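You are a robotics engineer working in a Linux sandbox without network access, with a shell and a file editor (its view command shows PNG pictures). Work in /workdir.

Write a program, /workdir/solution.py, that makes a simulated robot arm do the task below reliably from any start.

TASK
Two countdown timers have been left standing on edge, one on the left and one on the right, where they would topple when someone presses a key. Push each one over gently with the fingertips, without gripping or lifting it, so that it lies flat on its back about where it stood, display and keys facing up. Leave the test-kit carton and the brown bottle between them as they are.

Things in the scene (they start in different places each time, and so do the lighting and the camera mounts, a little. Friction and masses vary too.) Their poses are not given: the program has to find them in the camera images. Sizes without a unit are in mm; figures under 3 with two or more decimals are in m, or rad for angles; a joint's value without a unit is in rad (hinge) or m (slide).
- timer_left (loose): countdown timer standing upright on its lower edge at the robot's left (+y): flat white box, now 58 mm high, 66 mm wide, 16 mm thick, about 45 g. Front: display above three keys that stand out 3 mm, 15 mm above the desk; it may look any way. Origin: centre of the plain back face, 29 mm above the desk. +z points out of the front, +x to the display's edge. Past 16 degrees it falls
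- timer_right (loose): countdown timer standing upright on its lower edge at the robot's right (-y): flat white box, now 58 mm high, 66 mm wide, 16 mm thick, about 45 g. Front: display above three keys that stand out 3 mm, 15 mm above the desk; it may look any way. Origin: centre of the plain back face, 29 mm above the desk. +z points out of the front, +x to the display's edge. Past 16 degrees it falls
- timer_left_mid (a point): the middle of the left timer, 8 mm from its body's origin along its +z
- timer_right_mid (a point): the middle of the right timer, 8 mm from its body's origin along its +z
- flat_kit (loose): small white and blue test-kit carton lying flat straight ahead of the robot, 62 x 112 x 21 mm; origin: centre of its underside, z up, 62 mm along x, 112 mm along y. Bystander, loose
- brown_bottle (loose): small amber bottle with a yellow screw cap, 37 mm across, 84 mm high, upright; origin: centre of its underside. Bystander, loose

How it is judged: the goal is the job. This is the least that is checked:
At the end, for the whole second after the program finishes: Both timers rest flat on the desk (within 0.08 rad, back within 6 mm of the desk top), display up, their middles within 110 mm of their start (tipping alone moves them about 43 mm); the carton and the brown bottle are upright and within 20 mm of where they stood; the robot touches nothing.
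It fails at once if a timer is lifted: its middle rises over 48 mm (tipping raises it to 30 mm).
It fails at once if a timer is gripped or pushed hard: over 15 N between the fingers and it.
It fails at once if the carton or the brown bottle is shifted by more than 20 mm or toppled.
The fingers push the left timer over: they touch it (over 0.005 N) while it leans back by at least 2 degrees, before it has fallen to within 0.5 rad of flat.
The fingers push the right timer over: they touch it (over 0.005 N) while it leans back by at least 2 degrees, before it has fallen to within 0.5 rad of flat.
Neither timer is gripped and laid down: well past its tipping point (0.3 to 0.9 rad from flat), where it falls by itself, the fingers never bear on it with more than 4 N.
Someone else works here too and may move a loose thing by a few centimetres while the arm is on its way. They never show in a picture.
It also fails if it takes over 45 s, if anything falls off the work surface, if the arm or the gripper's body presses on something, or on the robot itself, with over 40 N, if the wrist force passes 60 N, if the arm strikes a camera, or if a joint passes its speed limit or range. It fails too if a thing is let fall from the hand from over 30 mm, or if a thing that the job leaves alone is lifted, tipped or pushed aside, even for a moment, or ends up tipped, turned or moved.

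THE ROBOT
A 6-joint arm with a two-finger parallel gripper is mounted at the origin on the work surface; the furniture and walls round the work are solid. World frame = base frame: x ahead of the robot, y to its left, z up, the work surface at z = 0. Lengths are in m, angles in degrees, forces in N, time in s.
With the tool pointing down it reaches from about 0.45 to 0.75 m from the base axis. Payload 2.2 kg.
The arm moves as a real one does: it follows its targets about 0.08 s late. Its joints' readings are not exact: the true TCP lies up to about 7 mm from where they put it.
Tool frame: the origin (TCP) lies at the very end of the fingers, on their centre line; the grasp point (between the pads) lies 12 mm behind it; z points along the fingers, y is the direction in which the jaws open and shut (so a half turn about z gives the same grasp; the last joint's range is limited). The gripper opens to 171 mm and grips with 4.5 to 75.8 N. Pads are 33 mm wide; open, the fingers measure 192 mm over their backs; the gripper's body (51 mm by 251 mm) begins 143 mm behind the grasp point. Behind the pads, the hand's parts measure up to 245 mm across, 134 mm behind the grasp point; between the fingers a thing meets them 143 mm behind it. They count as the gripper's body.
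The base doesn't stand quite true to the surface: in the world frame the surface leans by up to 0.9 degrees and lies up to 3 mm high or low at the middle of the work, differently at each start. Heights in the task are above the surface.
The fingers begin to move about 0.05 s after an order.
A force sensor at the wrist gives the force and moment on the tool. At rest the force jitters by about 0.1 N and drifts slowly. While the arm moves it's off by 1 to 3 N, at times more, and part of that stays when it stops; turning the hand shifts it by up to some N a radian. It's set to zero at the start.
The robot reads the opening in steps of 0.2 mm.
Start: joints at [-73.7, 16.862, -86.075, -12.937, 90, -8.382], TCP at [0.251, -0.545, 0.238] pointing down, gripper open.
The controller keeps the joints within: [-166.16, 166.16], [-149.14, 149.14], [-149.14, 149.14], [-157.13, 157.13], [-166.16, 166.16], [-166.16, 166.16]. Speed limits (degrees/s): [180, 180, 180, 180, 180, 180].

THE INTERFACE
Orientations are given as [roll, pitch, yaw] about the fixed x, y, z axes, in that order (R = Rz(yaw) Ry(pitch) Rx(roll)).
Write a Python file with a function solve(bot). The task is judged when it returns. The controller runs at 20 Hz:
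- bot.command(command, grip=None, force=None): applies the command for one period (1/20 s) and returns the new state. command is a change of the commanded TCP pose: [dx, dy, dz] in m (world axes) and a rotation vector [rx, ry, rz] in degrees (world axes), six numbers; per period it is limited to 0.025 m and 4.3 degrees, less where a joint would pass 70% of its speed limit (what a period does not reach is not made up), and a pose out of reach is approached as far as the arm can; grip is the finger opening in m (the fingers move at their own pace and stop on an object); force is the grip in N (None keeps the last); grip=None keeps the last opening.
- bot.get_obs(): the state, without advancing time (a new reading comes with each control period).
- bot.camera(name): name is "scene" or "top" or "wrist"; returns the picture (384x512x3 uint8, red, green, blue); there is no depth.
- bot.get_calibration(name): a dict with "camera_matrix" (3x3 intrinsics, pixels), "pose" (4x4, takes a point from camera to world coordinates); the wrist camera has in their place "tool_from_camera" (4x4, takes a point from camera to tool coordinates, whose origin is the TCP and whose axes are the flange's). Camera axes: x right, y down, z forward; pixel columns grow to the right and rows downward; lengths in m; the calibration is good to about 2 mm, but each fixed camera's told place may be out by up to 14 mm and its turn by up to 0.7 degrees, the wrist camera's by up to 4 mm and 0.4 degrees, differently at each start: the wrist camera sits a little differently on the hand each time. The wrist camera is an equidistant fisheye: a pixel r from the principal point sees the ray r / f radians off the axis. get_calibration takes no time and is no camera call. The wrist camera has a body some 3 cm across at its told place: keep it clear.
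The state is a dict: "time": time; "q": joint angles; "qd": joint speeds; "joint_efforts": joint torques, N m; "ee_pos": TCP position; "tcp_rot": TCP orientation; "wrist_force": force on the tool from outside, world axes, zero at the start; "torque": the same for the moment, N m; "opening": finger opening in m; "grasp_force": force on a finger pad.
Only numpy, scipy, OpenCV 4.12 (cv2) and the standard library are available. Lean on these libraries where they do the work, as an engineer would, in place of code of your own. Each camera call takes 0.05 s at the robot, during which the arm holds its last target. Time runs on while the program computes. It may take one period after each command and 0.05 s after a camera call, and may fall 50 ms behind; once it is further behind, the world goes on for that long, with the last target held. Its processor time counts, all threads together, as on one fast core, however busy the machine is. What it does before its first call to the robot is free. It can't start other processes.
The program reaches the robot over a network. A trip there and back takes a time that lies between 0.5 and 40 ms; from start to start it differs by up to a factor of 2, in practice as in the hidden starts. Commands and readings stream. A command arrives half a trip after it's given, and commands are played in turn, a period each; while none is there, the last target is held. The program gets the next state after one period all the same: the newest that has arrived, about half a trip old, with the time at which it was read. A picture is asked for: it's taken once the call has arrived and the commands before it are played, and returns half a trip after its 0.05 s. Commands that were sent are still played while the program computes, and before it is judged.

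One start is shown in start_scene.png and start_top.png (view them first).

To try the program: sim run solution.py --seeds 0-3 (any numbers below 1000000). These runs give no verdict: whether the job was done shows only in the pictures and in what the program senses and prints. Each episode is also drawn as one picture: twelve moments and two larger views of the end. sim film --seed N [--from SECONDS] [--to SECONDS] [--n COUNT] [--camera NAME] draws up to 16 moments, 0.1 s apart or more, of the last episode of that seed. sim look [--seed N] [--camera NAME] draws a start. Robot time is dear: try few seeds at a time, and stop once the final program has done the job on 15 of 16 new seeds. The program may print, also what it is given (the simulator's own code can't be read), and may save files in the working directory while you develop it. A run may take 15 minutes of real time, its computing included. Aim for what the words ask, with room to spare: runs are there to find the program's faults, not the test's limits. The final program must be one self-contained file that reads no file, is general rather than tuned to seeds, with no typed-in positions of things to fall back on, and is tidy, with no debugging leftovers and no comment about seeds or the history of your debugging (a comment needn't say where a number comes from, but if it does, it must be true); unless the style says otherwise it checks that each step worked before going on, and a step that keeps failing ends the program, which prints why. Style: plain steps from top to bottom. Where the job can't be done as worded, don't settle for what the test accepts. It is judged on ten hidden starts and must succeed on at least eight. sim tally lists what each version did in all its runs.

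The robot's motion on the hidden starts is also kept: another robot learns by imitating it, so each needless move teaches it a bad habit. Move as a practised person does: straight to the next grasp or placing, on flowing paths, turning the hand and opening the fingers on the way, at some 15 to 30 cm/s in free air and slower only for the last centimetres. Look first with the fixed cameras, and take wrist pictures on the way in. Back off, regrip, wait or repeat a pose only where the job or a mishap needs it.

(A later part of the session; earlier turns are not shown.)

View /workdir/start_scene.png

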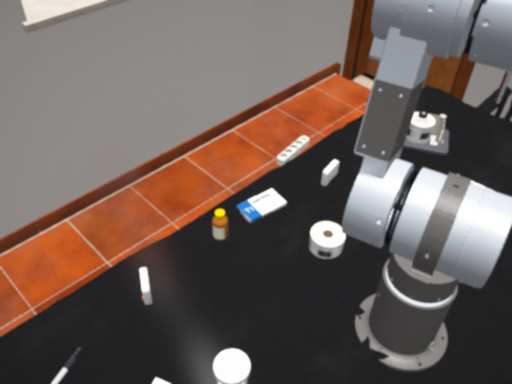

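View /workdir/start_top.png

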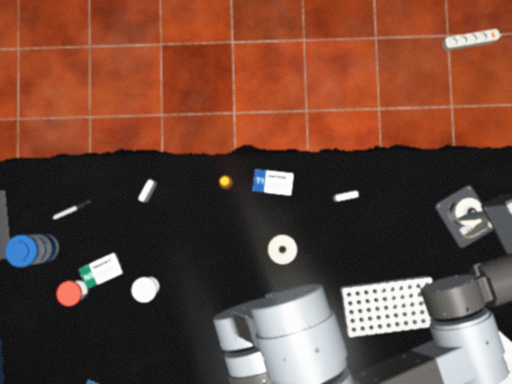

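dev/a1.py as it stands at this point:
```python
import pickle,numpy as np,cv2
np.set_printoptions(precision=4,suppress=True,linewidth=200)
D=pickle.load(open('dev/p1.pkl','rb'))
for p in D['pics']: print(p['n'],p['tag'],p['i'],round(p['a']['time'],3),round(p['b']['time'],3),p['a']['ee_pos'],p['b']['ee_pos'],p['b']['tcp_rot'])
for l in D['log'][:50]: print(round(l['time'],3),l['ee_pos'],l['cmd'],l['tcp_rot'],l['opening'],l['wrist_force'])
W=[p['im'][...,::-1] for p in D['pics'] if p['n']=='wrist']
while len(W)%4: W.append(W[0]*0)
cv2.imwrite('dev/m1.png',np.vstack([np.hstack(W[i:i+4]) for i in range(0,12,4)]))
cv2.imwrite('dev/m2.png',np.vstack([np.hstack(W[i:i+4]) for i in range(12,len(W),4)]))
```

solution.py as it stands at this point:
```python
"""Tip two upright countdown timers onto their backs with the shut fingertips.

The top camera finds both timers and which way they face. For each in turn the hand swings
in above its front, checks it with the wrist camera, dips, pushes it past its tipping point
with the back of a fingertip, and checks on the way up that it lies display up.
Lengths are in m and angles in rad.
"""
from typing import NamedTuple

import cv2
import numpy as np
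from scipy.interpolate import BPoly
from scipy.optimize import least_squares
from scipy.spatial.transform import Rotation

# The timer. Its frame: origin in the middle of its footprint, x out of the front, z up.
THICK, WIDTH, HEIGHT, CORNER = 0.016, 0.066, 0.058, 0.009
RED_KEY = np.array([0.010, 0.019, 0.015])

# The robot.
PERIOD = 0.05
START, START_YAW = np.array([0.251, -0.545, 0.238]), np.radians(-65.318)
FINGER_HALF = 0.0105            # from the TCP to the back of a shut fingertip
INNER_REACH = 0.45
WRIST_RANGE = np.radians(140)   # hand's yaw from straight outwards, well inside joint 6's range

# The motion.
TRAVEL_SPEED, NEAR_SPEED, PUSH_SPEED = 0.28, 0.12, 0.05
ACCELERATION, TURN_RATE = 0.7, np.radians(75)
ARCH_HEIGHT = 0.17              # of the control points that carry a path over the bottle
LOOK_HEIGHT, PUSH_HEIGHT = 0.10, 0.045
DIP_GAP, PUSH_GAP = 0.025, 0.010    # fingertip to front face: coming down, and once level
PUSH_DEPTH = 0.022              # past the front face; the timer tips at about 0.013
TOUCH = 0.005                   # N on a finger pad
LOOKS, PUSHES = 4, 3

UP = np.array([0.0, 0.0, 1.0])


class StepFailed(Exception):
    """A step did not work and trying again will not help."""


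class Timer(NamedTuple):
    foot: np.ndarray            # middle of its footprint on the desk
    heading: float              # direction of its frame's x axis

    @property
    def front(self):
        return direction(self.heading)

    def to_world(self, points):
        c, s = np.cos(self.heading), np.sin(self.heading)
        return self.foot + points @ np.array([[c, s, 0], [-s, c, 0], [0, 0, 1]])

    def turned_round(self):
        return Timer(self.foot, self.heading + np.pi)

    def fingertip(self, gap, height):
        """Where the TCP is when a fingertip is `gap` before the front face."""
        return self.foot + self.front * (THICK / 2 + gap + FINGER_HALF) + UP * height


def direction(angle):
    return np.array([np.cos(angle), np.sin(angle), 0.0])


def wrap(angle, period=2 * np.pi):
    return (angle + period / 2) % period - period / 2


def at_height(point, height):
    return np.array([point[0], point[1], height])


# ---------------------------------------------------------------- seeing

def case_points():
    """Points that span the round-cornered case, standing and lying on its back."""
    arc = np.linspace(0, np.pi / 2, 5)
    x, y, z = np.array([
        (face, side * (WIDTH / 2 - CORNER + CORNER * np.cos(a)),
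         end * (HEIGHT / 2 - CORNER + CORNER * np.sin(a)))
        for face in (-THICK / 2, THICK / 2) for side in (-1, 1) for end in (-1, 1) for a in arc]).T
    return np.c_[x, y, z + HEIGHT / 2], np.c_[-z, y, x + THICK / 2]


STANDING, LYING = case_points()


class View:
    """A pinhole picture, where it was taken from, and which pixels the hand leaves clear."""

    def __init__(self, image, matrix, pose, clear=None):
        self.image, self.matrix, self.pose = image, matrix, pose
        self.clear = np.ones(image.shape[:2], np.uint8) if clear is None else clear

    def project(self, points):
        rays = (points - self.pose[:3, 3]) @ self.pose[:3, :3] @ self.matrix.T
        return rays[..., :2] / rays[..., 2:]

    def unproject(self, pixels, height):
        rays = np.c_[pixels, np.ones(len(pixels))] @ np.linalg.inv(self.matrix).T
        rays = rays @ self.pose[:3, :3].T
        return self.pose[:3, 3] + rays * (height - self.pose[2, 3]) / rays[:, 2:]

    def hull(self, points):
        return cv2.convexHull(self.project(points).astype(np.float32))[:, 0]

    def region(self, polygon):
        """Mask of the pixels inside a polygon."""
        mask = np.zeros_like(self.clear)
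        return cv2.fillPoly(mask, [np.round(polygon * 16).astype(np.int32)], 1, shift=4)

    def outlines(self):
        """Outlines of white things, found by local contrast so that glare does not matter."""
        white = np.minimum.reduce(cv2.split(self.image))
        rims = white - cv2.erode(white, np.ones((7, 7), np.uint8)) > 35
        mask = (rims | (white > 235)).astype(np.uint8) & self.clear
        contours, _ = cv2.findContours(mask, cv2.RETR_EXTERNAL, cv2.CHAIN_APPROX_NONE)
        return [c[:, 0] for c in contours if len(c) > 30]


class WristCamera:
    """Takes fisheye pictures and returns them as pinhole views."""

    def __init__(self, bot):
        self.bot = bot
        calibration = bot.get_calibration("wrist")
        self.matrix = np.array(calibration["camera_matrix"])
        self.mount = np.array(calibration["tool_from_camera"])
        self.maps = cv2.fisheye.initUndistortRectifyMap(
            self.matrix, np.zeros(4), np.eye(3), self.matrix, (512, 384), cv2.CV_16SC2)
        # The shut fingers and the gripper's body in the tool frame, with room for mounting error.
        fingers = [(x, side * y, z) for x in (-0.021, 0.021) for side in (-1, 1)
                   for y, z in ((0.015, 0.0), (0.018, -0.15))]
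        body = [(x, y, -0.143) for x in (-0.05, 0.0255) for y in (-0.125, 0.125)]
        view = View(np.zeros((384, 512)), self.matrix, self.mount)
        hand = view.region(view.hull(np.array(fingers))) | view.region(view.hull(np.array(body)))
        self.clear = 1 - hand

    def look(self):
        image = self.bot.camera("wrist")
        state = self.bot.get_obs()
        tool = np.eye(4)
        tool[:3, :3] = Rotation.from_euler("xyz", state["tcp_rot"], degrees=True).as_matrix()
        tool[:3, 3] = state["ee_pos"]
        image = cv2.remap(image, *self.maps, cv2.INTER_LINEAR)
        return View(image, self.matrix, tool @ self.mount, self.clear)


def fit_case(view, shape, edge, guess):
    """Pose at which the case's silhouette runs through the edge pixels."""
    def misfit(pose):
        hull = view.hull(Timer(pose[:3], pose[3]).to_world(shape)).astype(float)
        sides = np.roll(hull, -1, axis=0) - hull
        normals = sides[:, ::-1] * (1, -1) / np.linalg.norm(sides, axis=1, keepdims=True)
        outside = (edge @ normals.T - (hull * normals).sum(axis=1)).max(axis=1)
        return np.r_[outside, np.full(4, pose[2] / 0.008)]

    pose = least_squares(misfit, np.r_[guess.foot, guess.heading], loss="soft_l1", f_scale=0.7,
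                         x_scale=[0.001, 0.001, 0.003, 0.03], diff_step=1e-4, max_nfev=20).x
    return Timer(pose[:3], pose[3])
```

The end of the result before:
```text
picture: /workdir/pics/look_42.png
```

```bash
cd /workdir; python3 - <<'E'
s=open('solution.py').read()
s=s[:s.index('def fit_case')]
s=s.replace('''        return cv2.convexHull(self.project(points).astype(np.float32))[:, 0]
''','''        pixels = self.project(points)
        return pixels[cv2.convexHull(pixels.astype(np.float32), returnPoints=False)[:, 0]]
''')
s=s.replace('''LOOK_HEIGHT, PUSH_HEIGHT = 0.10, 0.045
''','''LOOK_HEIGHT, PUSH_HEIGHT = 0.10, 0.045
LOOK_BACK = 0.015               # the hand looks from a little behind, so the fingers hide less
''').replace('''TRAVEL_SPEED, NEAR_SPEED, PUSH_SPEED = 0.28, 0.12, 0.05''','''TRAVEL_SPEED, NEAR_SPEED, LOOK_SPEED, PUSH_SPEED = 0.28, 0.15, 0.08, 0.05''')
s=s.replace('''PUSH_DEPTH = 0.022              # past the front face; the timer tips at about 0.013
''','''TIPPING_TRAVEL, LONGEST_PUSH = 0.013, 0.045
''').replace('''LOOKS, PUSHES = 4, 3
''','''LOOKS, PUSHES = 4, 2

# The pictures.
GOOD_MATCH = 0.75               # overlap of a fitted silhouette and the outline in the picture
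SEARCH_RADIUS = 0.10
RED_AREA = 5e-6                 # m^2 of red that counts as seeing the red key
''')
s+='''def fit_case(view, shape, edge, guess):
    """Pose at which the case's silhouette runs through the edge pixels."""
    def misfit(pose):
        hull = view.hull(Timer(pose[:3], pose[3]).to_world(shape))
        sides = np.roll(hull, -1, axis=0) - hull
        normals = sides[:, ::-1] * (1, -1) / np.linalg.norm(sides, axis=1, keepdims=True)
        outside = (edge @ normals.T - (hull * normals).sum(axis=1)).max(axis=1)
        near_desk = np.full(4, pose[2] / 0.008)
        return np.r_[outside, near_desk]

    pose = least_squares(misfit, np.r_[guess.foot, guess.heading], loss="soft_l1", f_scale=0.7,
                         x_scale=[0.001, 0.001, 0.003, 0.03], ftol=1e-3, max_nfev=20).x
    return Timer(pose[:3], pose[3])


def find_case(view, shape, plausible):
    """The white thing that best matches the shape, among those at a plausible place, or None."""
    off_hand = cv2.erode(view.clear, np.ones((5, 5), np.uint8), borderValue=0)
    best, best_match = None, GOOD_MATCH
    for outline in view.outlines():
        ground = view.unproject(outline, shape[:, 2].max())[:, :2]
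        middle, size, angle = cv2.minAreaRect(ground.astype(np.float32))
        edge = outline[off_hand[outline[:, 1], outline[:, 0]] > 0]
        if not (0.04 < max(size) < 0.12 and len(edge) > 30 and plausible(at_height(middle, 0))):
            continue
        heading = np.radians(angle + 90 * (size[0] > size[1]))
        timer = fit_case(view, shape, edge[::1 + len(edge) // 100],
                         Timer(at_height(middle, 0), heading))
        whole, seen = view.region(view.hull(timer.to_world(shape))), view.region(outline)
        match = np.count_nonzero(whole & seen) / np.count_nonzero(whole & view.clear | seen)
        in_view = np.count_nonzero(whole & view.clear) / max(np.count_nonzero(whole), 1)
        if match > best_match and in_view > 0.45 and abs(timer.foot[2]) < 0.02:
            best, best_match = timer, match
    return best


def red_at_key(view, timer):
    """Area of red where this pose puts the red key, and whether that spot is in view."""
    key = timer.to_world(RED_KEY)
    pixel_size = np.linalg.norm(key - view.pose[:3, 3]) / view.matrix[0, 0]
    spot = cv2.circle(np.zeros_like(view.clear), np.round(view.project(key)).astype(int),
                      round(0.010 / pixel_size), 1, -1)
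    colours = view.image[spot & view.clear > 0].astype(float)
    redness = np.clip((colours[:, 0] - colours[:, 1] - 15) / 80, 0, 1)
    return redness.sum() * pixel_size ** 2, len(colours) > 0.7 * np.count_nonzero(spot)


def settle_front(view, timer):
    """Turn the pose round if the red key says so. A front towards the camera must show it."""
    here, in_view = red_at_key(view, timer)
    there, _ = red_at_key(view, timer.turned_round())
    if max(here, there) > RED_AREA:
        return timer if here > there else timer.turned_round()
    towards_camera = (view.pose[:3, 3] - timer.foot) @ timer.front > 0
    return timer.turned_round() if towards_camera and in_view else timer


def find_both(bot):
    """Both standing timers from the top camera, the right one (nearer the hand) first."""
    calibration = bot.get_calibration("top")
    for _ in range(LOOKS):
        view = View(bot.camera("top"), np.array(calibration["camera_matrix"]),
                    np.array(calibration["pose"]))
        timers = {name: find_case(view, STANDING,
                                  lambda p: side * p[1] > 0 and 0.3 < np.linalg.norm(p) < 0.8)
                  for name, side in (("right", -1), ("left", 1))}
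        if None not in timers.values():
            return {name: settle_front(view, timer) for name, timer in timers.items()}
    raise StepFailed("the top camera does not show a standing timer on each side")


def find_standing(view, expected):
    """The timer standing near where it was last seen, or None."""
    timer = find_case(view, STANDING, lambda p: np.linalg.norm(p - expected.foot) < SEARCH_RADIUS)
    if timer is None:
        return None
    heading = expected.heading + wrap(timer.heading - expected.heading, np.pi)
    return settle_front(view, Timer(timer.foot, heading))


def find_lying(view, stood):
    """The timer lying flat behind where it stood, or None."""
    expected = stood.foot - stood.front * (THICK + HEIGHT) / 2
    return find_case(view, LYING, lambda p: np.linalg.norm(p - expected) < SEARCH_RADIUS)


def display_is_up(view, timer):
    """Whether the upper face of a lying timer has markings: its back is plain."""
    inner_face = LYING[LYING[:, 2] > THICK / 2] * (0.8, 0.8, 1)
    face = view.region(view.hull(timer.to_world(inner_face))) & view.clear
    white = view.image[face > 0].min(axis=1)
    return np.mean(white < np.percentile(white, 90) - 25) > 0.02


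# ---------------------------------------------------------------- moving

class Hand:
    """Streams the TCP along smooth paths, pointing down, with the fingers shut."""

    def __init__(self, bot):
        self.bot = bot
        self.position, self.yaw, self.speed = START, START_YAW, 0.0

    def step(self, position, yaw):
        turn = np.degrees(yaw - self.yaw) * UP
        state = self.bot.command(np.r_[position - self.position, turn], grip=0.0, force=10.0)
        self.position, self.yaw = position, yaw
        return state

    def glide(self, controls, yaw, speed, end_speed):
        """Follow the Bezier curve from here over the control points, turning to yaw on the way."""
        curve = BPoly(np.array([self.position, *controls])[:, None], [0, 1])
        u = np.linspace(0, 1, 200)
        points, tangent, bend = curve(u), curve(u, 1), curve(u, 2)
        steps = np.linalg.norm(np.diff(points, axis=0), axis=1)
        along = np.r_[0, np.cumsum(steps)]
        radius = np.linalg.norm(tangent, axis=1) ** 3 / (
            np.linalg.norm(np.cross(tangent, bend), axis=1) + 1e-12)
        speed = min(speed, TURN_RATE * along[-1] / (abs(yaw - self.yaw) + 1e-9))

        # Squared speed: what each bend allows, joined by ramps of bounded acceleration.
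        limit = np.clip(ACCELERATION * radius, 0.02 ** 2, speed ** 2)
        limit[[0, -1]] = np.minimum(limit[[0, -1]], [self.speed ** 2, end_speed ** 2])
        ramps = 2 * ACCELERATION * np.abs(along[:, None] - along)
        speeds = np.sqrt((limit + ramps).min(axis=1))
        times = np.r_[0, np.cumsum(2 * steps / (speeds[1:] + speeds[:-1]))]

        ticks = np.linspace(0, times[-1], max(round(times[-1] / PERIOD), 1) + 1)[1:]
        yaws = self.yaw + (yaw - self.yaw) * np.interp(ticks, times, along) / along[-1]
        for position, next_yaw in zip(curve(np.interp(ticks, times, u)), yaws):
            self.step(position, next_yaw)
        self.speed = speeds[-1]

    def swing_to(self, goal, yaw):
        """Arch over whatever stands between, round the base, and arrive going down."""
        arch = min(ARCH_HEIGHT, goal[2] + 0.5 * np.linalg.norm(goal - self.position))
        controls = [at_height(goal, arch), goal]
        if self.position[2] < ARCH_HEIGHT:
            middle = (self.position + goal)[:2] / 2
            ends = min(INNER_REACH, np.hypot(*goal[:2]), np.hypot(*self.position[:2]))
            shortfall = max(ends / np.hypot(*middle) - 1, 0)
            middle *= 1 + shortfall * 16 / 6    # the middle of five control points weighs 6/16
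            controls = [at_height(self.position, arch), at_height(middle, arch), *controls]
        self.glide(controls, yaw, TRAVEL_SPEED, LOOK_SPEED)

    def yaw_for(self, timer):
        """The nearest yaw that puts the back of a finger flat against the timer's front."""
        outwards = np.arctan2(timer.foot[1], timer.foot[0])
        yaw = self.yaw + wrap(timer.heading + np.pi / 2 - self.yaw, np.pi)
        if abs(yaw - outwards) > WRIST_RANGE:
            yaw -= np.pi * np.sign(yaw - outwards)
        return yaw


# ---------------------------------------------------------------- the steps

def stand_back(hand, timer):
    """Move up and back so that the fingers do not hide the place where the timer was."""
    hand.swing_to(timer.foot - 0.07 * direction(hand.yaw) + UP * (LOOK_HEIGHT + 0.03), hand.yaw)


def come_before(hand, camera, timer):
    """Bring the fingertips above the timer's front; return its pose as the wrist camera sees it."""
    seen = timer
    for _ in range(LOOKS):
        if seen is None:
            stand_back(hand, timer)
        else:
            timer, yaw = seen, hand.yaw_for(seen)
            hand.swing_to(timer.fingertip(DIP_GAP, LOOK_HEIGHT) - LOOK_BACK * direction(yaw), yaw)
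        seen = find_standing(camera.look(), timer)
        if seen is not None:
            way_to_go = seen.fingertip(DIP_GAP, LOOK_HEIGHT) - hand.position
            if np.linalg.norm(way_to_go) < 0.06 and abs(hand.yaw_for(seen) - hand.yaw) < 0.8:
                return seen
    raise StepFailed("the wrist camera does not show it standing before the fingers")


def push_over(hand, timer):
    """Dip before the front, push until the timer falls away from the fingertip, and rise."""
    yaw, forward = hand.yaw_for(timer), -timer.front
    hand.glide([timer.fingertip(DIP_GAP, HEIGHT + 0.02), timer.fingertip(DIP_GAP, PUSH_HEIGHT),
                timer.fingertip(PUSH_GAP, PUSH_HEIGHT)], yaw, NEAR_SPEED, PUSH_SPEED)

    stride, first_touch = PUSH_SPEED * PERIOD, np.inf
    for travel in np.arange(0, LONGEST_PUSH, stride):
        if hand.step(hand.position + stride * forward, yaw)["grasp_force"] > TOUCH:
            first_touch = min(first_touch, travel)
        elif travel - first_touch > TIPPING_TRAVEL:
            break

    bend = hand.position + 0.008 * forward
    hand.glide([bend, at_height(bend, LOOK_HEIGHT)], yaw, NEAR_SPEED, LOOK_SPEED)


def has_fallen(hand, camera, timer):
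    """True if the timer lies display up, False if it still stands."""
    for last_look in (False, True):
        view = camera.look()
        lying = find_lying(view, timer)
        if lying is not None and display_is_up(view, lying):
            return True
        if find_standing(view, timer) is not None:
            return False
        if not last_look:
            stand_back(hand, timer)
    raise StepFailed("after the push it is seen neither standing nor lying display up")


def tip_over(hand, camera, timer):
    for _ in range(PUSHES):
        timer = come_before(hand, camera, timer)
        push_over(hand, timer)
        if has_fallen(hand, camera, timer):
            return
    raise StepFailed(f"it still stands after {PUSHES} pushes")


def solve(bot):
    hand, camera = Hand(bot), WristCamera(bot)
    step = "finding the timers"
    try:
        for name, timer in find_both(bot).items():
            step = f"tipping the {name} timer"
            tip_over(hand, camera, timer)
            print(f"The {name} timer lies on its back, display up.")
    except StepFailed as reason:
        print(f"Stopped while {step}: {reason}.")
'''
open('solution.py','w').write(s)
E
cat > dev/t_top.py <<'E'
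import sys,pickle,time,glob,numpy as np,cv2
sys.path.insert(0,'.'); import solution as S
np.set_printoptions(precision=3,suppress=True,linewidth=250)
D=pickle.load(open('dev/p1.pkl','rb')); c=D['cal']['top']
files=[f'pics/look_{i}.png' for i in list(range(2,18,3))+list(range(19,43))]
tiles=[]
of=S.fit_case
for k,f in enumerate(files):
    im=cv2.imread(f)[...,::-1].copy(); v=S.View(im,c['camera_matrix'],c['pose']); L=[]
    def fc(view,shape,edge,g):
        t=of(view,shape,edge,g); L.append(t); return t
    S.fit_case=fc
    class B:
        get_calibration=lambda s,n:c
        camera=lambda s,n:im
    t0=time.process_time(); T=S.find_both(B()); dt=time.process_time()-t0
    out=''
    for t in L:
        w=v.region(v.hull(t.to_world(S.STANDING))); m=max((w&v.region(o)).sum()/(w|v.region(o)).sum() for o in v.outlines())
        out+=f' {t.foot[:2].round(2)}:{m:.2f}'
    print(k,f'{dt*1e3:.0f}ms',*[f'| {t.foot} {np.degrees(S.wrap(t.heading)):5.0f} red {S.red_at_key(v,t)[0]*1e6:4.1f}/{S.red_at_key(v,t.turned_round())[0]*1e6:4.1f}' for t in T.values()],'|',out)
    for t in T.values():
        p=v.project(t.foot+S.UP*.03).round().astype(int); z=cv2.resize(im[p[1]-20:p[1]+20,p[0]-20:p[0]+20,::-1],None,fx=4,fy=4,interpolation=cv2.INTER_CUBIC)
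        f_=lambda q:((q-p+20.5)*4).astype(np.int32)
        cv2.polylines(z,[f_(v.hull(t.to_world(S.STANDING)))],True,(0,255,0),1); cv2.circle(z,f_(v.project(t.to_world(S.RED_KEY))),13,(255,255,0),1); cv2.putText(z,str(k),(2,14),0,.5,(0,255,255)); tiles.append(z)
cv2.imwrite('dev/z.png',np.vstack([np.hstack(tiles[i:i+10]) for i in range(0,60,10)]))
E
python3 dev/t_top.py
cat > dev/t_w.py <<'E'
import sys,pickle,time,glob,numpy as np,cv2
sys.path.insert(0,'.'); import solution as S
np.set_printoptions(precision=4,suppress=True,linewidth=250)
D=pickle.load(open('dev/p1.pkl','rb'))
class B:
    def get_calibration(s,n): return D['cal'][n]
    def camera(s,n): return s.p['im']
    def get_obs(s): return s.p['b']
b=B(); b.p=D['pics'][0]; T=S.find_both(b); print(T); cam=S.WristCamera(b); tiles=[]
for k,p in enumerate([p for p in D['pics'] if p['n']=='wrist']):
    b.p=p; t0=time.process_time(); v=cam.look(); e=T['right' if k<11 else 'left']; t=S.find_standing(v,e); dt=time.process_time()-t0; l=S.find_lying(v,e)
    print(k,p['tag'],f'{dt*1e3:.0f}ms',p['b']['ee_pos'],(p['b']['ee_pos']-p['a']['ee_pos']),t and (t.foot,round(np.degrees(t.heading),1),round(S.red_at_key(v,t)[0]*1e6)),l and (l,S.display_is_up(v,l)))
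    z=v.image[...,::-1].copy(); z[v.clear==0]//=2
    for o in v.outlines(): z[o[:,1],o[:,0]]=(255,0,0)
    if t: cv2.polylines(z,[(v.hull(t.to_world(S.STANDING))*16).astype(np.int32)],True,(0,255,0),1,shift=4)
    if l: cv2.polylines(z,[(v.hull(l.to_world(S.LYING))*16).astype(np.int32)],True,(0,0,255),1,shift=4)
    tiles.append(z[:320,70:440])
cv2.imwrite('dev/m1.png',np.vstack([np.hstack(tiles[i:i+5]) for i in range(0,20,5)]))
E
python3 dev/t_w.py
```

View /workdir/dev/z.png

View /workdir/dev/m1.png

```text
0 49ms | [ 0.379 -0.244  0.002]   -98 red  0.0/ 0.0 | [0.392 0.247 0.002]     6 red  0.0/ 0.0 |  [ 0.07 -0.66]:0.22 [ 0.07 -0.64]:0.19 [ 0.15 -0.64]:0.11 [ 0.38 -0.24]:0.92 [ 0.4  -0.01]:0.21 [0.12 0.34]:0.45 [0.22 0.68]:0.14 [0.26 0.57]:0.17 [0.25 0.63]:0.66 [0.35 0.56]:0.64 [0.39 0.25]:0.86
1 40ms | [ 0.38  -0.268  0.001]   146 red 64.4/ 0.0 | [0.405 0.349 0.001]   -21 red 25.8/ 0.0 |  [ 0.1  -0.67]:0.22 [ 0.24 -0.66]:0.19 [ 0.32 -0.66]:0.17 [ 0.38 -0.27]:0.89 [ 0.43 -0.03]:0.23 [0.14 0.35]:0.46 [0.27 0.6 ]:0.17 [0.27 0.66]:0.43 [0.36 0.58]:0.64 [0.4  0.35]:0.80
2 48ms | [ 0.403 -0.237  0.001]  -157 red  0.0/ 3.6 | [0.381 0.263 0.   ]    33 red  0.0/ 0.0 |  [ 0.1  -0.65]:0.13 [ 0.13 -0.51]:0.09 [ 0.12 -0.62]:0.51 [ 0.13 -0.63]:0.44 [ 0.4  -0.24]:0.79 [ 0.41 -0.01]:0.22 [0.13 0.33]:0.47 [0.22 0.68]:0.10 [0.26 0.57]:0.11 [0.25 0.62]:0.67 [0.35 0.56]:0.65 [0.38 0.26]:0.91
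3 47ms | [ 0.37  -0.277  0.   ]    58 red 45.0/ 0.0 | [0.361 0.243 0.001]  -148 red 64.6/ 0.0 |  [ 0.13 -0.55]:0.16 [ 0.11 -0.68]:0.25 [ 0.35 -0.66]:0.17 [ 0.37 -0.28]:0.92 [ 0.42 -0.05]:0.24 [0.14 0.33]:0.47 [0.23 0.69]:0.10 [0.26 0.57]:0.14 [0.26 0.62]:0.67 [0.36 0.55]:0.63 [0.36 0.24]:0.80
4 43ms | [ 0.369 -0.272  0.001]    64 red 43.8/ 0.0 | [0.384 0.302 0.001]    30 red  0.0/ 0.0 |  [ 0.08 -0.55]:0.17 [ 0.07 -0.64]:0.20 [ 0.21 -0.66]:0.16 [ 0.27 -0.59]:0.50 [ 0.37 -0.27]:0.93 [ 0.4  -0.01]:0.22 [0.1  0.35]:0.48 [0.22 0.59]:0.12 [0.22 0.65]:0.66 [0.32 0.58]:0.66 [0.38 0.3 ]:0.93
5 35ms | [ 0.363 -0.278  0.001]    19 red 19.3/ 0.0 | [ 0.392  0.328 -0.   ]   104 red  0.0/ 0.0 |  [ 0.31 -0.67]:0.07 [ 0.36 -0.28]:0.86 [0.13 0.34]:0.47 [0.25 0.57]:0.12 [0.25 0.63]:0.69 [0.35 0.56]:0.66 [0.39 0.33]:0.94 [0.4 0. ]:0.22
6 44ms | [ 0.4  -0.24  0.  ]   116 red 17.8/ 0.0 | [0.396 0.276 0.   ]   132 red  0.0/ 0.0 |  [ 0.08 -0.64]:0.18 [ 0.22 -0.64]:0.13 [ 0.29 -0.68]:0.22 [ 0.4  -0.24]:0.94 [ 0.42 -0.03]:0.25 [-0.1  0.5]:0.18 [0.15 0.35]:0.48 [0.28 0.58]:0.14 [0.28 0.64]:0.66 [0.38 0.57]:0.64 [0.4  0.28]:0.92
7 49ms | [ 0.385 -0.215  0.001]   -64 red  0.0/ 0.0 | [0.401 0.369 0.001]    82 red  0.0/ 0.0 |  [ 0.12 -0.53]:0.22 [ 0.15 -0.5 ]:0.14 [ 0.11 -0.66]:0.25 [ 0.27 -0.63]:0.06 [ 0.33 -0.67]:0.06 [ 0.39 -0.21]:0.90 [0.13 0.37]:0.46 [0.26 0.61]:0.13 [0.26 0.67]:0.64 [0.36 0.6 ]:0.68 [0.4  0.37]:0.92 [0.43 0.  ]:0.22
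8 53ms | [ 0.389 -0.269  0.001]   135 red 64.1/ 0.0 | [0.365 0.342 0.   ]   -75 red 41.4/ 0.0 |  [ 0.12 -0.55]:0.17 [ 0.11 -0.68]:0.24 [ 0.24 -0.66]:0.21 [ 0.32 -0.66]:0.18 [ 0.39 -0.27]:0.85 [ 0.4  -0.01]:0.22 [0.12 0.35]:0.46 [0.2  0.68]:0.13 [0.24 0.59]:0.13 [0.24 0.64]:0.66 [0.34 0.57]:0.62 [0.36 0.34]:0.93
9 44ms | [ 0.394 -0.239  0.001]   -32 red  0.0/ 0.0 | [0.41  0.234 0.001]   -82 red 32.7/ 0.0 |  [ 0.11 -0.56]:0.10 [ 0.09 -0.65]:0.20 [ 0.23 -0.67]:0.07 [ 0.39 -0.24]:0.92 [ 0.4  -0.04]:0.23 [0.14 0.33]:0.47 [0.27 0.56]:0.13 [0.27 0.61]:0.65 [0.37 0.54]:0.65 [0.41 0.23]:0.93
10 39ms | [ 0.392 -0.294  0.001]   -57 red  0.0/ 0.0 | [0.411 0.274 0.001]    54 red  0.0/ 0.0 |  [ 0.25 -0.66]:0.21 [ 0.39 -0.29]:0.91 [0.13 0.36]:0.48 [0.25 0.59]:0.16 [0.25 0.65]:0.66 [0.35 0.58]:0.65 [0.41 0.27]:0.92 [0.42 0.02]:0.24
11 41ms | [ 0.34  -0.219  0.001]    46 red 50.3/ 0.0 | [0.356 0.286 0.001]    11 red  0.0/ 0.0 |  [-0.08 -0.53]:0.09 [ 0.07 -0.64]:0.16 [ 0.09 -0.65]:0.17 [ 0.34 -0.22]:0.89 [ 0.4  -0.01]:0.19 [0.11 0.35]:0.45 [0.25 0.59]:0.16 [0.25 0.67]:0.17 [0.34 0.57]:0.67 [0.36 0.29]:0.77
12 41ms | [ 0.364 -0.285  0.   ]    40 red 28.1/ 0.0 | [0.387 0.35  0.   ]    62 red  0.0/ 0.0 |  [ 0.11 -0.5 ]:0.13 [ 0.21 -0.64]:0.14 [ 0.29 -0.68]:0.22 [ 0.36 -0.28]:0.90 [0.14 0.36]:0.49 [0.28 0.59]:0.16 [0.28 0.64]:0.66 [0.37 0.57]:0.62 [0.39 0.35]:0.94 [0.42 0.  ]:0.25
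13 43ms | [ 0.382 -0.227  0.001]    -1 red  0.0/ 0.0 | [0.413 0.329 0.001]    95 red  0.0/ 0.0 |  [ 0.11 -0.53]:0.11 [ 0.09 -0.65]:0.18 [ 0.25 -0.67]:0.12 [ 0.38 -0.23]:0.79 [ 0.44 -0.01]:0.25 [0.14 0.33]:0.45 [0.27 0.57]:0.15 [0.26 0.62]:0.67 [0.36 0.56]:0.65 [0.41 0.33]:0.94
14 42ms | [ 0.371 -0.278  0.   ]  -101 red  0.0/ 0.0 | [0.383 0.264 0.001]   -51 red 67.9/ 0.0 |  [ 0.11 -0.55]:0.13 [ 0.09 -0.67]:0.18 [ 0.24 -0.68]:0.11 [ 0.37 -0.28]:0.92 [ 0.4  -0.02]:0.21 [0.1  0.34]:0.45 [0.22 0.58]:0.17 [0.22 0.67]:0.12 [0.33 0.57]:0.64 [0.38 0.26]:0.87
15 37ms | [ 0.376 -0.317  0.   ]   124 red 53.5/ 0.0 | [0.403 0.322 0.001]    16 red  0.0/ 0.0 |  [ 0.1  -0.65]:0.20 [ 0.38 -0.32]:0.91 [ 0.41 -0.01]:0.25 [0.13 0.34]:0.45 [0.26 0.58]:0.13 [0.25 0.63]:0.69 [0.35 0.56]:0.66 [0.4  0.32]:0.86
16 46ms | [ 0.392 -0.338  0.   ]   -54 red  0.0/ 0.0 | [0.39  0.274 0.   ]   124 red  0.0/ 0.0 |  [ 0.12 -0.53]:0.13 [ 0.11 -0.67]:0.21 [ 0.23 -0.66]:0.10 [ 0.39 -0.34]:0.91 [ 0.41 -0.01]:0.23 [0.14 0.34]:0.48 [0.25 0.7 ]:0.10 [0.27 0.57]:0.16 [0.27 0.62]:0.66 [0.36 0.55]:0.68 [0.39 0.27]:0.92
17 37ms | [ 0.371 -0.297  0.001]  -139 red  0.0/ 0.0 | [0.404 0.251 0.001]   131 red  0.0/ 0.0 |  [ 0.11 -0.65]:0.19 [ 0.25 -0.67]:0.09 [ 0.37 -0.3 ]:0.94 [ 0.43 -0.05]:0.24 [0.13 0.34]:0.48 [0.27 0.58]:0.12 [0.26 0.64]:0.64 [0.36 0.57]:0.65 [0.4  0.25]:0.85
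18 47ms | [ 0.392 -0.273  0.001]  -151 red  4.0/ 0.0 | [0.384 0.301 0.001]    30 red  0.0/ 0.0 |  [ 0.14 -0.52]:0.10 [ 0.12 -0.68]:0.22 [ 0.24 -0.67]:0.15 [ 0.35 -0.66]:0.23 [ 0.39 -0.27]:0.89 [ 0.41 -0.05]:0.23 [0.13 0.33]:0.48 [0.25 0.56]:0.13 [0.35 0.55]:0.61 [0.38 0.3 ]:0.87 [0.59 0.51]:0.08
19 45ms | [ 0.361 -0.239  0.001]  -163 red 18.8/ 0.0 | [0.381 0.339 0.   ]    22 red  0.0/ 0.0 |  [ 0.13 -0.53]:0.20 [ 0.12 -0.65]:0.23 [ 0.24 -0.65]:0.09 [ 0.36 -0.24]:0.84 [ 0.32 -0.68]:0.22 [0.12 0.34]:0.48 [0.25 0.57]:0.13 [0.24 0.63]:0.68 [0.34 0.56]:0.64 [0.38 0.34]:0.86 [0.41 0.01]:0.22
20 38ms | [ 0.385 -0.306  0.001]    -6 red  0.0/ 0.0 | [0.361 0.29  0.001]  -169 red 30.2/ 0.0 |  [ 0.1  -0.67]:0.26 [ 0.23 -0.65]:0.20 [ 0.32 -0.67]:0.19 [ 0.38 -0.31]:0.86 [ 0.42 -0.01]:0.24 [ 0.55 -0.31]:0.09 [0.12 0.35]:0.47 [0.35 0.58]:0.60 [0.36 0.29]:0.83
21 59ms | [ 0.365 -0.193  0.001]    39 red 16.5/ 0.0 | [0.395 0.312 0.   ]    30 red  0.0/ 0.0 |  [-0.12 -0.47]:0.37 [-0.08 -0.4 ]:0.10 [ 0.1  -0.53]:0.07 [ 0.09 -0.48]:0.08 [ 0.04 -0.63]:0.20 [ 0.18 -0.63]:0.09 [ 0.37 -0.19]:0.86 [0.13 0.57]:0.54 [0.12 0.36]:0.50 [0.19 0.48]:0.37 [0.26 0.59]:0.14 [0.26 0.65]:0.68 [0.35 0.57]:0.65 [0.4  0.31]:0.93 [0.41 0.  ]:0.23
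22 43ms | [ 0.357 -0.219  0.001]   -60 red  0.0/ 0.0 | [0.358 0.237 0.001]  -126 red 26.2/ 0.0 |  [ 0.07 -0.53]:0.19 [ 0.05 -0.66]:0.26 [ 0.27 -0.68]:0.31 [ 0.36 -0.22]:0.86 [ 0.38 -0.01]:0.22 [0.12 0.34]:0.49 [0.24 0.71]:0.06 [0.26 0.57]:0.14 [0.25 0.62]:0.65 [0.35 0.56]:0.67 [0.36 0.24]:0.83
23 37ms | [ 0.386 -0.197  0.002]    77 red 41.2/ 0.0 | [0.416 0.324 0.   ]    38 red  0.0/ 0.0 |  [ 0.09 -0.56]:0.07 [ 0.11 -0.58]:0.09 [ 0.39 -0.2 ]:0.88 [ 0.42 -0.  ]:0.24 [0.15 0.37]:0.46 [0.28 0.6 ]:0.14 [0.28 0.66]:0.66 [0.38 0.58]:0.61 [0.42 0.32]:0.89
24 30ms | [ 0.395 -0.272  0.001]    32 red 30.2/ 0.0 | [0.379 0.265 0.001]  -178 red 18.5/ 0.0 |  [ 0.4  -0.27]:0.82 [ 0.43 -0.02]:0.24 [0.14 0.34]:0.48 [0.29 0.57]:0.12 [0.27 0.63]:0.29 [0.37 0.56]:0.66 [0.38 0.26]:0.88
25 35ms | [ 0.353 -0.297  0.001]   -80 red  0.0/ 0.0 | [0.374 0.245 0.001]   130 red  0.0/ 0.0 |  [ 0.22 -0.64]:0.13 [ 0.34 -0.63]:0.07 [ 0.29 -0.68]:0.21 [ 0.35 -0.3 ]:0.94 [ 0.41 -0.02]:0.23 [0.14 0.36]:0.48 [0.28 0.64]:0.54 [0.37 0.58]:0.63 [0.37 0.24]:0.93
26 38ms | [ 0.388 -0.251  0.   ]    60 red 30.3/ 0.0 | [0.375 0.25  0.001]  -104 red 44.5/ 0.0 |  [ 0.08 -0.65]:0.25 [ 0.21 -0.65]:0.19 [ 0.39 -0.25]:0.92 [ 0.4  -0.03]:0.23 [0.13 0.35]:0.48 [0.25 0.58]:0.14 [0.25 0.64]:0.63 [0.35 0.56]:0.64 [0.38 0.25]:0.86
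27 43ms | [ 0.407 -0.209  0.001]    70 red 42.4/ 0.0 | [0.409 0.282 0.   ]   114 red  0.0/ 0.0 |  [ 0.01 -0.48]:0.07 [ 0.13 -0.5 ]:0.14 [ 0.23 -0.62]:0.10 [ 0.41 -0.21]:0.91 [-0.1   0.48]:0.22 [0.15 0.36]:0.48 [0.29 0.59]:0.17 [0.29 0.64]:0.66 [0.38 0.58]:0.63 [0.41 0.28]:0.91 [0.42 0.02]:0.21
28 45ms | [ 0.369 -0.276  0.001]   -20 red  0.0/ 0.0 | [0.406 0.355 0.001]    14 red  0.0/ 0.0 |  [ 0.12 -0.66]:0.23 [ 0.18 -0.63]:0.16 [ 0.25 -0.65]:0.15 [ 0.34 -0.67]:0.18 [ 0.37 -0.28]:0.86 [0.12 0.36]:0.47 [0.25 0.61]:0.17 [0.25 0.66]:0.66 [0.35 0.59]:0.67 [0.41 0.35]:0.86 [0.42 0.01]:0.23
29 53ms | [ 0.332 -0.324  0.001]   135 red 48.8/ 0.0 | [0.344 0.29  0.001]    94 red  0.0/ 0.0 |  [ 0.09 -0.56]:0.10 [ 0.07 -0.64]:0.18 [ 0.2  -0.66]:0.17 [ 0.3  -0.66]:0.16 [ 0.33 -0.32]:0.86 [ 0.38 -0.04]:0.21 [0.11 0.34]:0.47 [0.21 0.68]:0.12 [0.24 0.58]:0.16 [0.25 0.65]:0.22 [0.34 0.56]:0.63 [0.34 0.29]:0.92
{'right': Timer(foot=array([ 0.38  , -0.2677,  0.0013]), heading=np.float64(2.546231751050133)), 'left': Timer(foot=array([0.4046, 0.349 , 0.0013]), heading=np.float64(5.9171090133960345))}
0 move 4ms [ 0.2625 -0.4996  0.2213] [ 0.0031  0.0105 -0.0032] None None
1 move 9ms [ 0.293  -0.3982  0.1901] [ 0.0044  0.0151 -0.0048] (array([ 0.3967, -0.2649,  0.0008]), np.float64(149.1), 8) None
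2 move 7ms [ 0.3127 -0.333   0.1695] [ 0.0043  0.0138 -0.0041] (array([ 0.3978, -0.2669,  0.0022]), np.float64(148.8), 1) None
3 move 8ms [ 0.3293 -0.279   0.1524] [ 0.0034  0.0104 -0.0031] (array([ 0.3982, -0.2704,  0.006 ]), np.float64(148.8), 12) None
4 rest 7ms [ 0.3402 -0.2439  0.141 ] [ 0.     -0.0001  0.0001] (array([ 0.3954, -0.279 ,  0.0095]), np.float64(147.7), 40) None
5 rest 7ms [ 0.3489 -0.2495  0.0914] [ 0.0001 -0.      0.0001] (array([ 0.3956, -0.2794,  0.0094]), np.float64(148.5), 6) None
6 rest 8ms [ 0.3527 -0.2515  0.0907] [-0.     -0.0001  0.    ] (array([ 0.3897, -0.2814,  0.0032]), np.float64(148.2), 44) None
7 rest 8ms [ 0.3529 -0.2519  0.0567] [0.0001 0.     0.0003] (array([ 0.3895, -0.2813,  0.0046]), np.float64(148.0), 44) None
8 rest 8ms [ 0.388  -0.2741  0.0565] [-0. -0. -0.] None None
9 rest 3ms [ 0.3876 -0.2736  0.1398] [-0.0001  0.0001 -0.0002] None None
10 move 3ms [0.4124 0.0215 0.1414] [ 0.0012  0.0201 -0.0003] None None
11 move 3ms [0.4197 0.1107 0.1413] [ 0.0014  0.0198 -0.0001] None None
12 move 9ms [0.4263 0.193  0.1408] [ 0.0011  0.0175 -0.0004] (array([0.4071, 0.3517, 0.0008]), np.float64(342.8), 55) None
13 move 8ms [0.4326 0.2612 0.1407] [ 0.0008  0.0137 -0.0005] (array([0.408 , 0.3471, 0.0039]), np.float64(342.6), 38) None
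14 move 7ms [0.4369 0.3092 0.1403] [ 0.0004  0.0092 -0.0005] (array([0.4084, 0.3427, 0.0045]), np.float64(341.7), 47) None
15 rest 9ms [0.4387 0.3283 0.1403] [0.0001 0.0001 0.0001] (array([0.4078, 0.3371, 0.0037]), np.float64(341.0), 47) None
16 rest 7ms [0.4393 0.3287 0.0911] [0.0002 0.0001 0.0002] (array([ 0.4064,  0.3364, -0.007 ]), np.float64(341.6), 42) None
17 rest 8ms [0.4387 0.3285 0.0563] [-0.0002 -0.0001 -0.0001] (array([ 0.4049,  0.3358, -0.0136]), np.float64(341.0), 38) None
18 rest 8ms [0.3991 0.3418 0.0567] [-0. -0. -0.] None None
19 rest 10ms [0.3983 0.3413 0.1397] [-0.0002 -0.0001 -0.0003] None (Timer(foot=array([0.3715, 0.3486, 0.0048]), heading=np.float64(2.8163857796543224)), np.True_)
```

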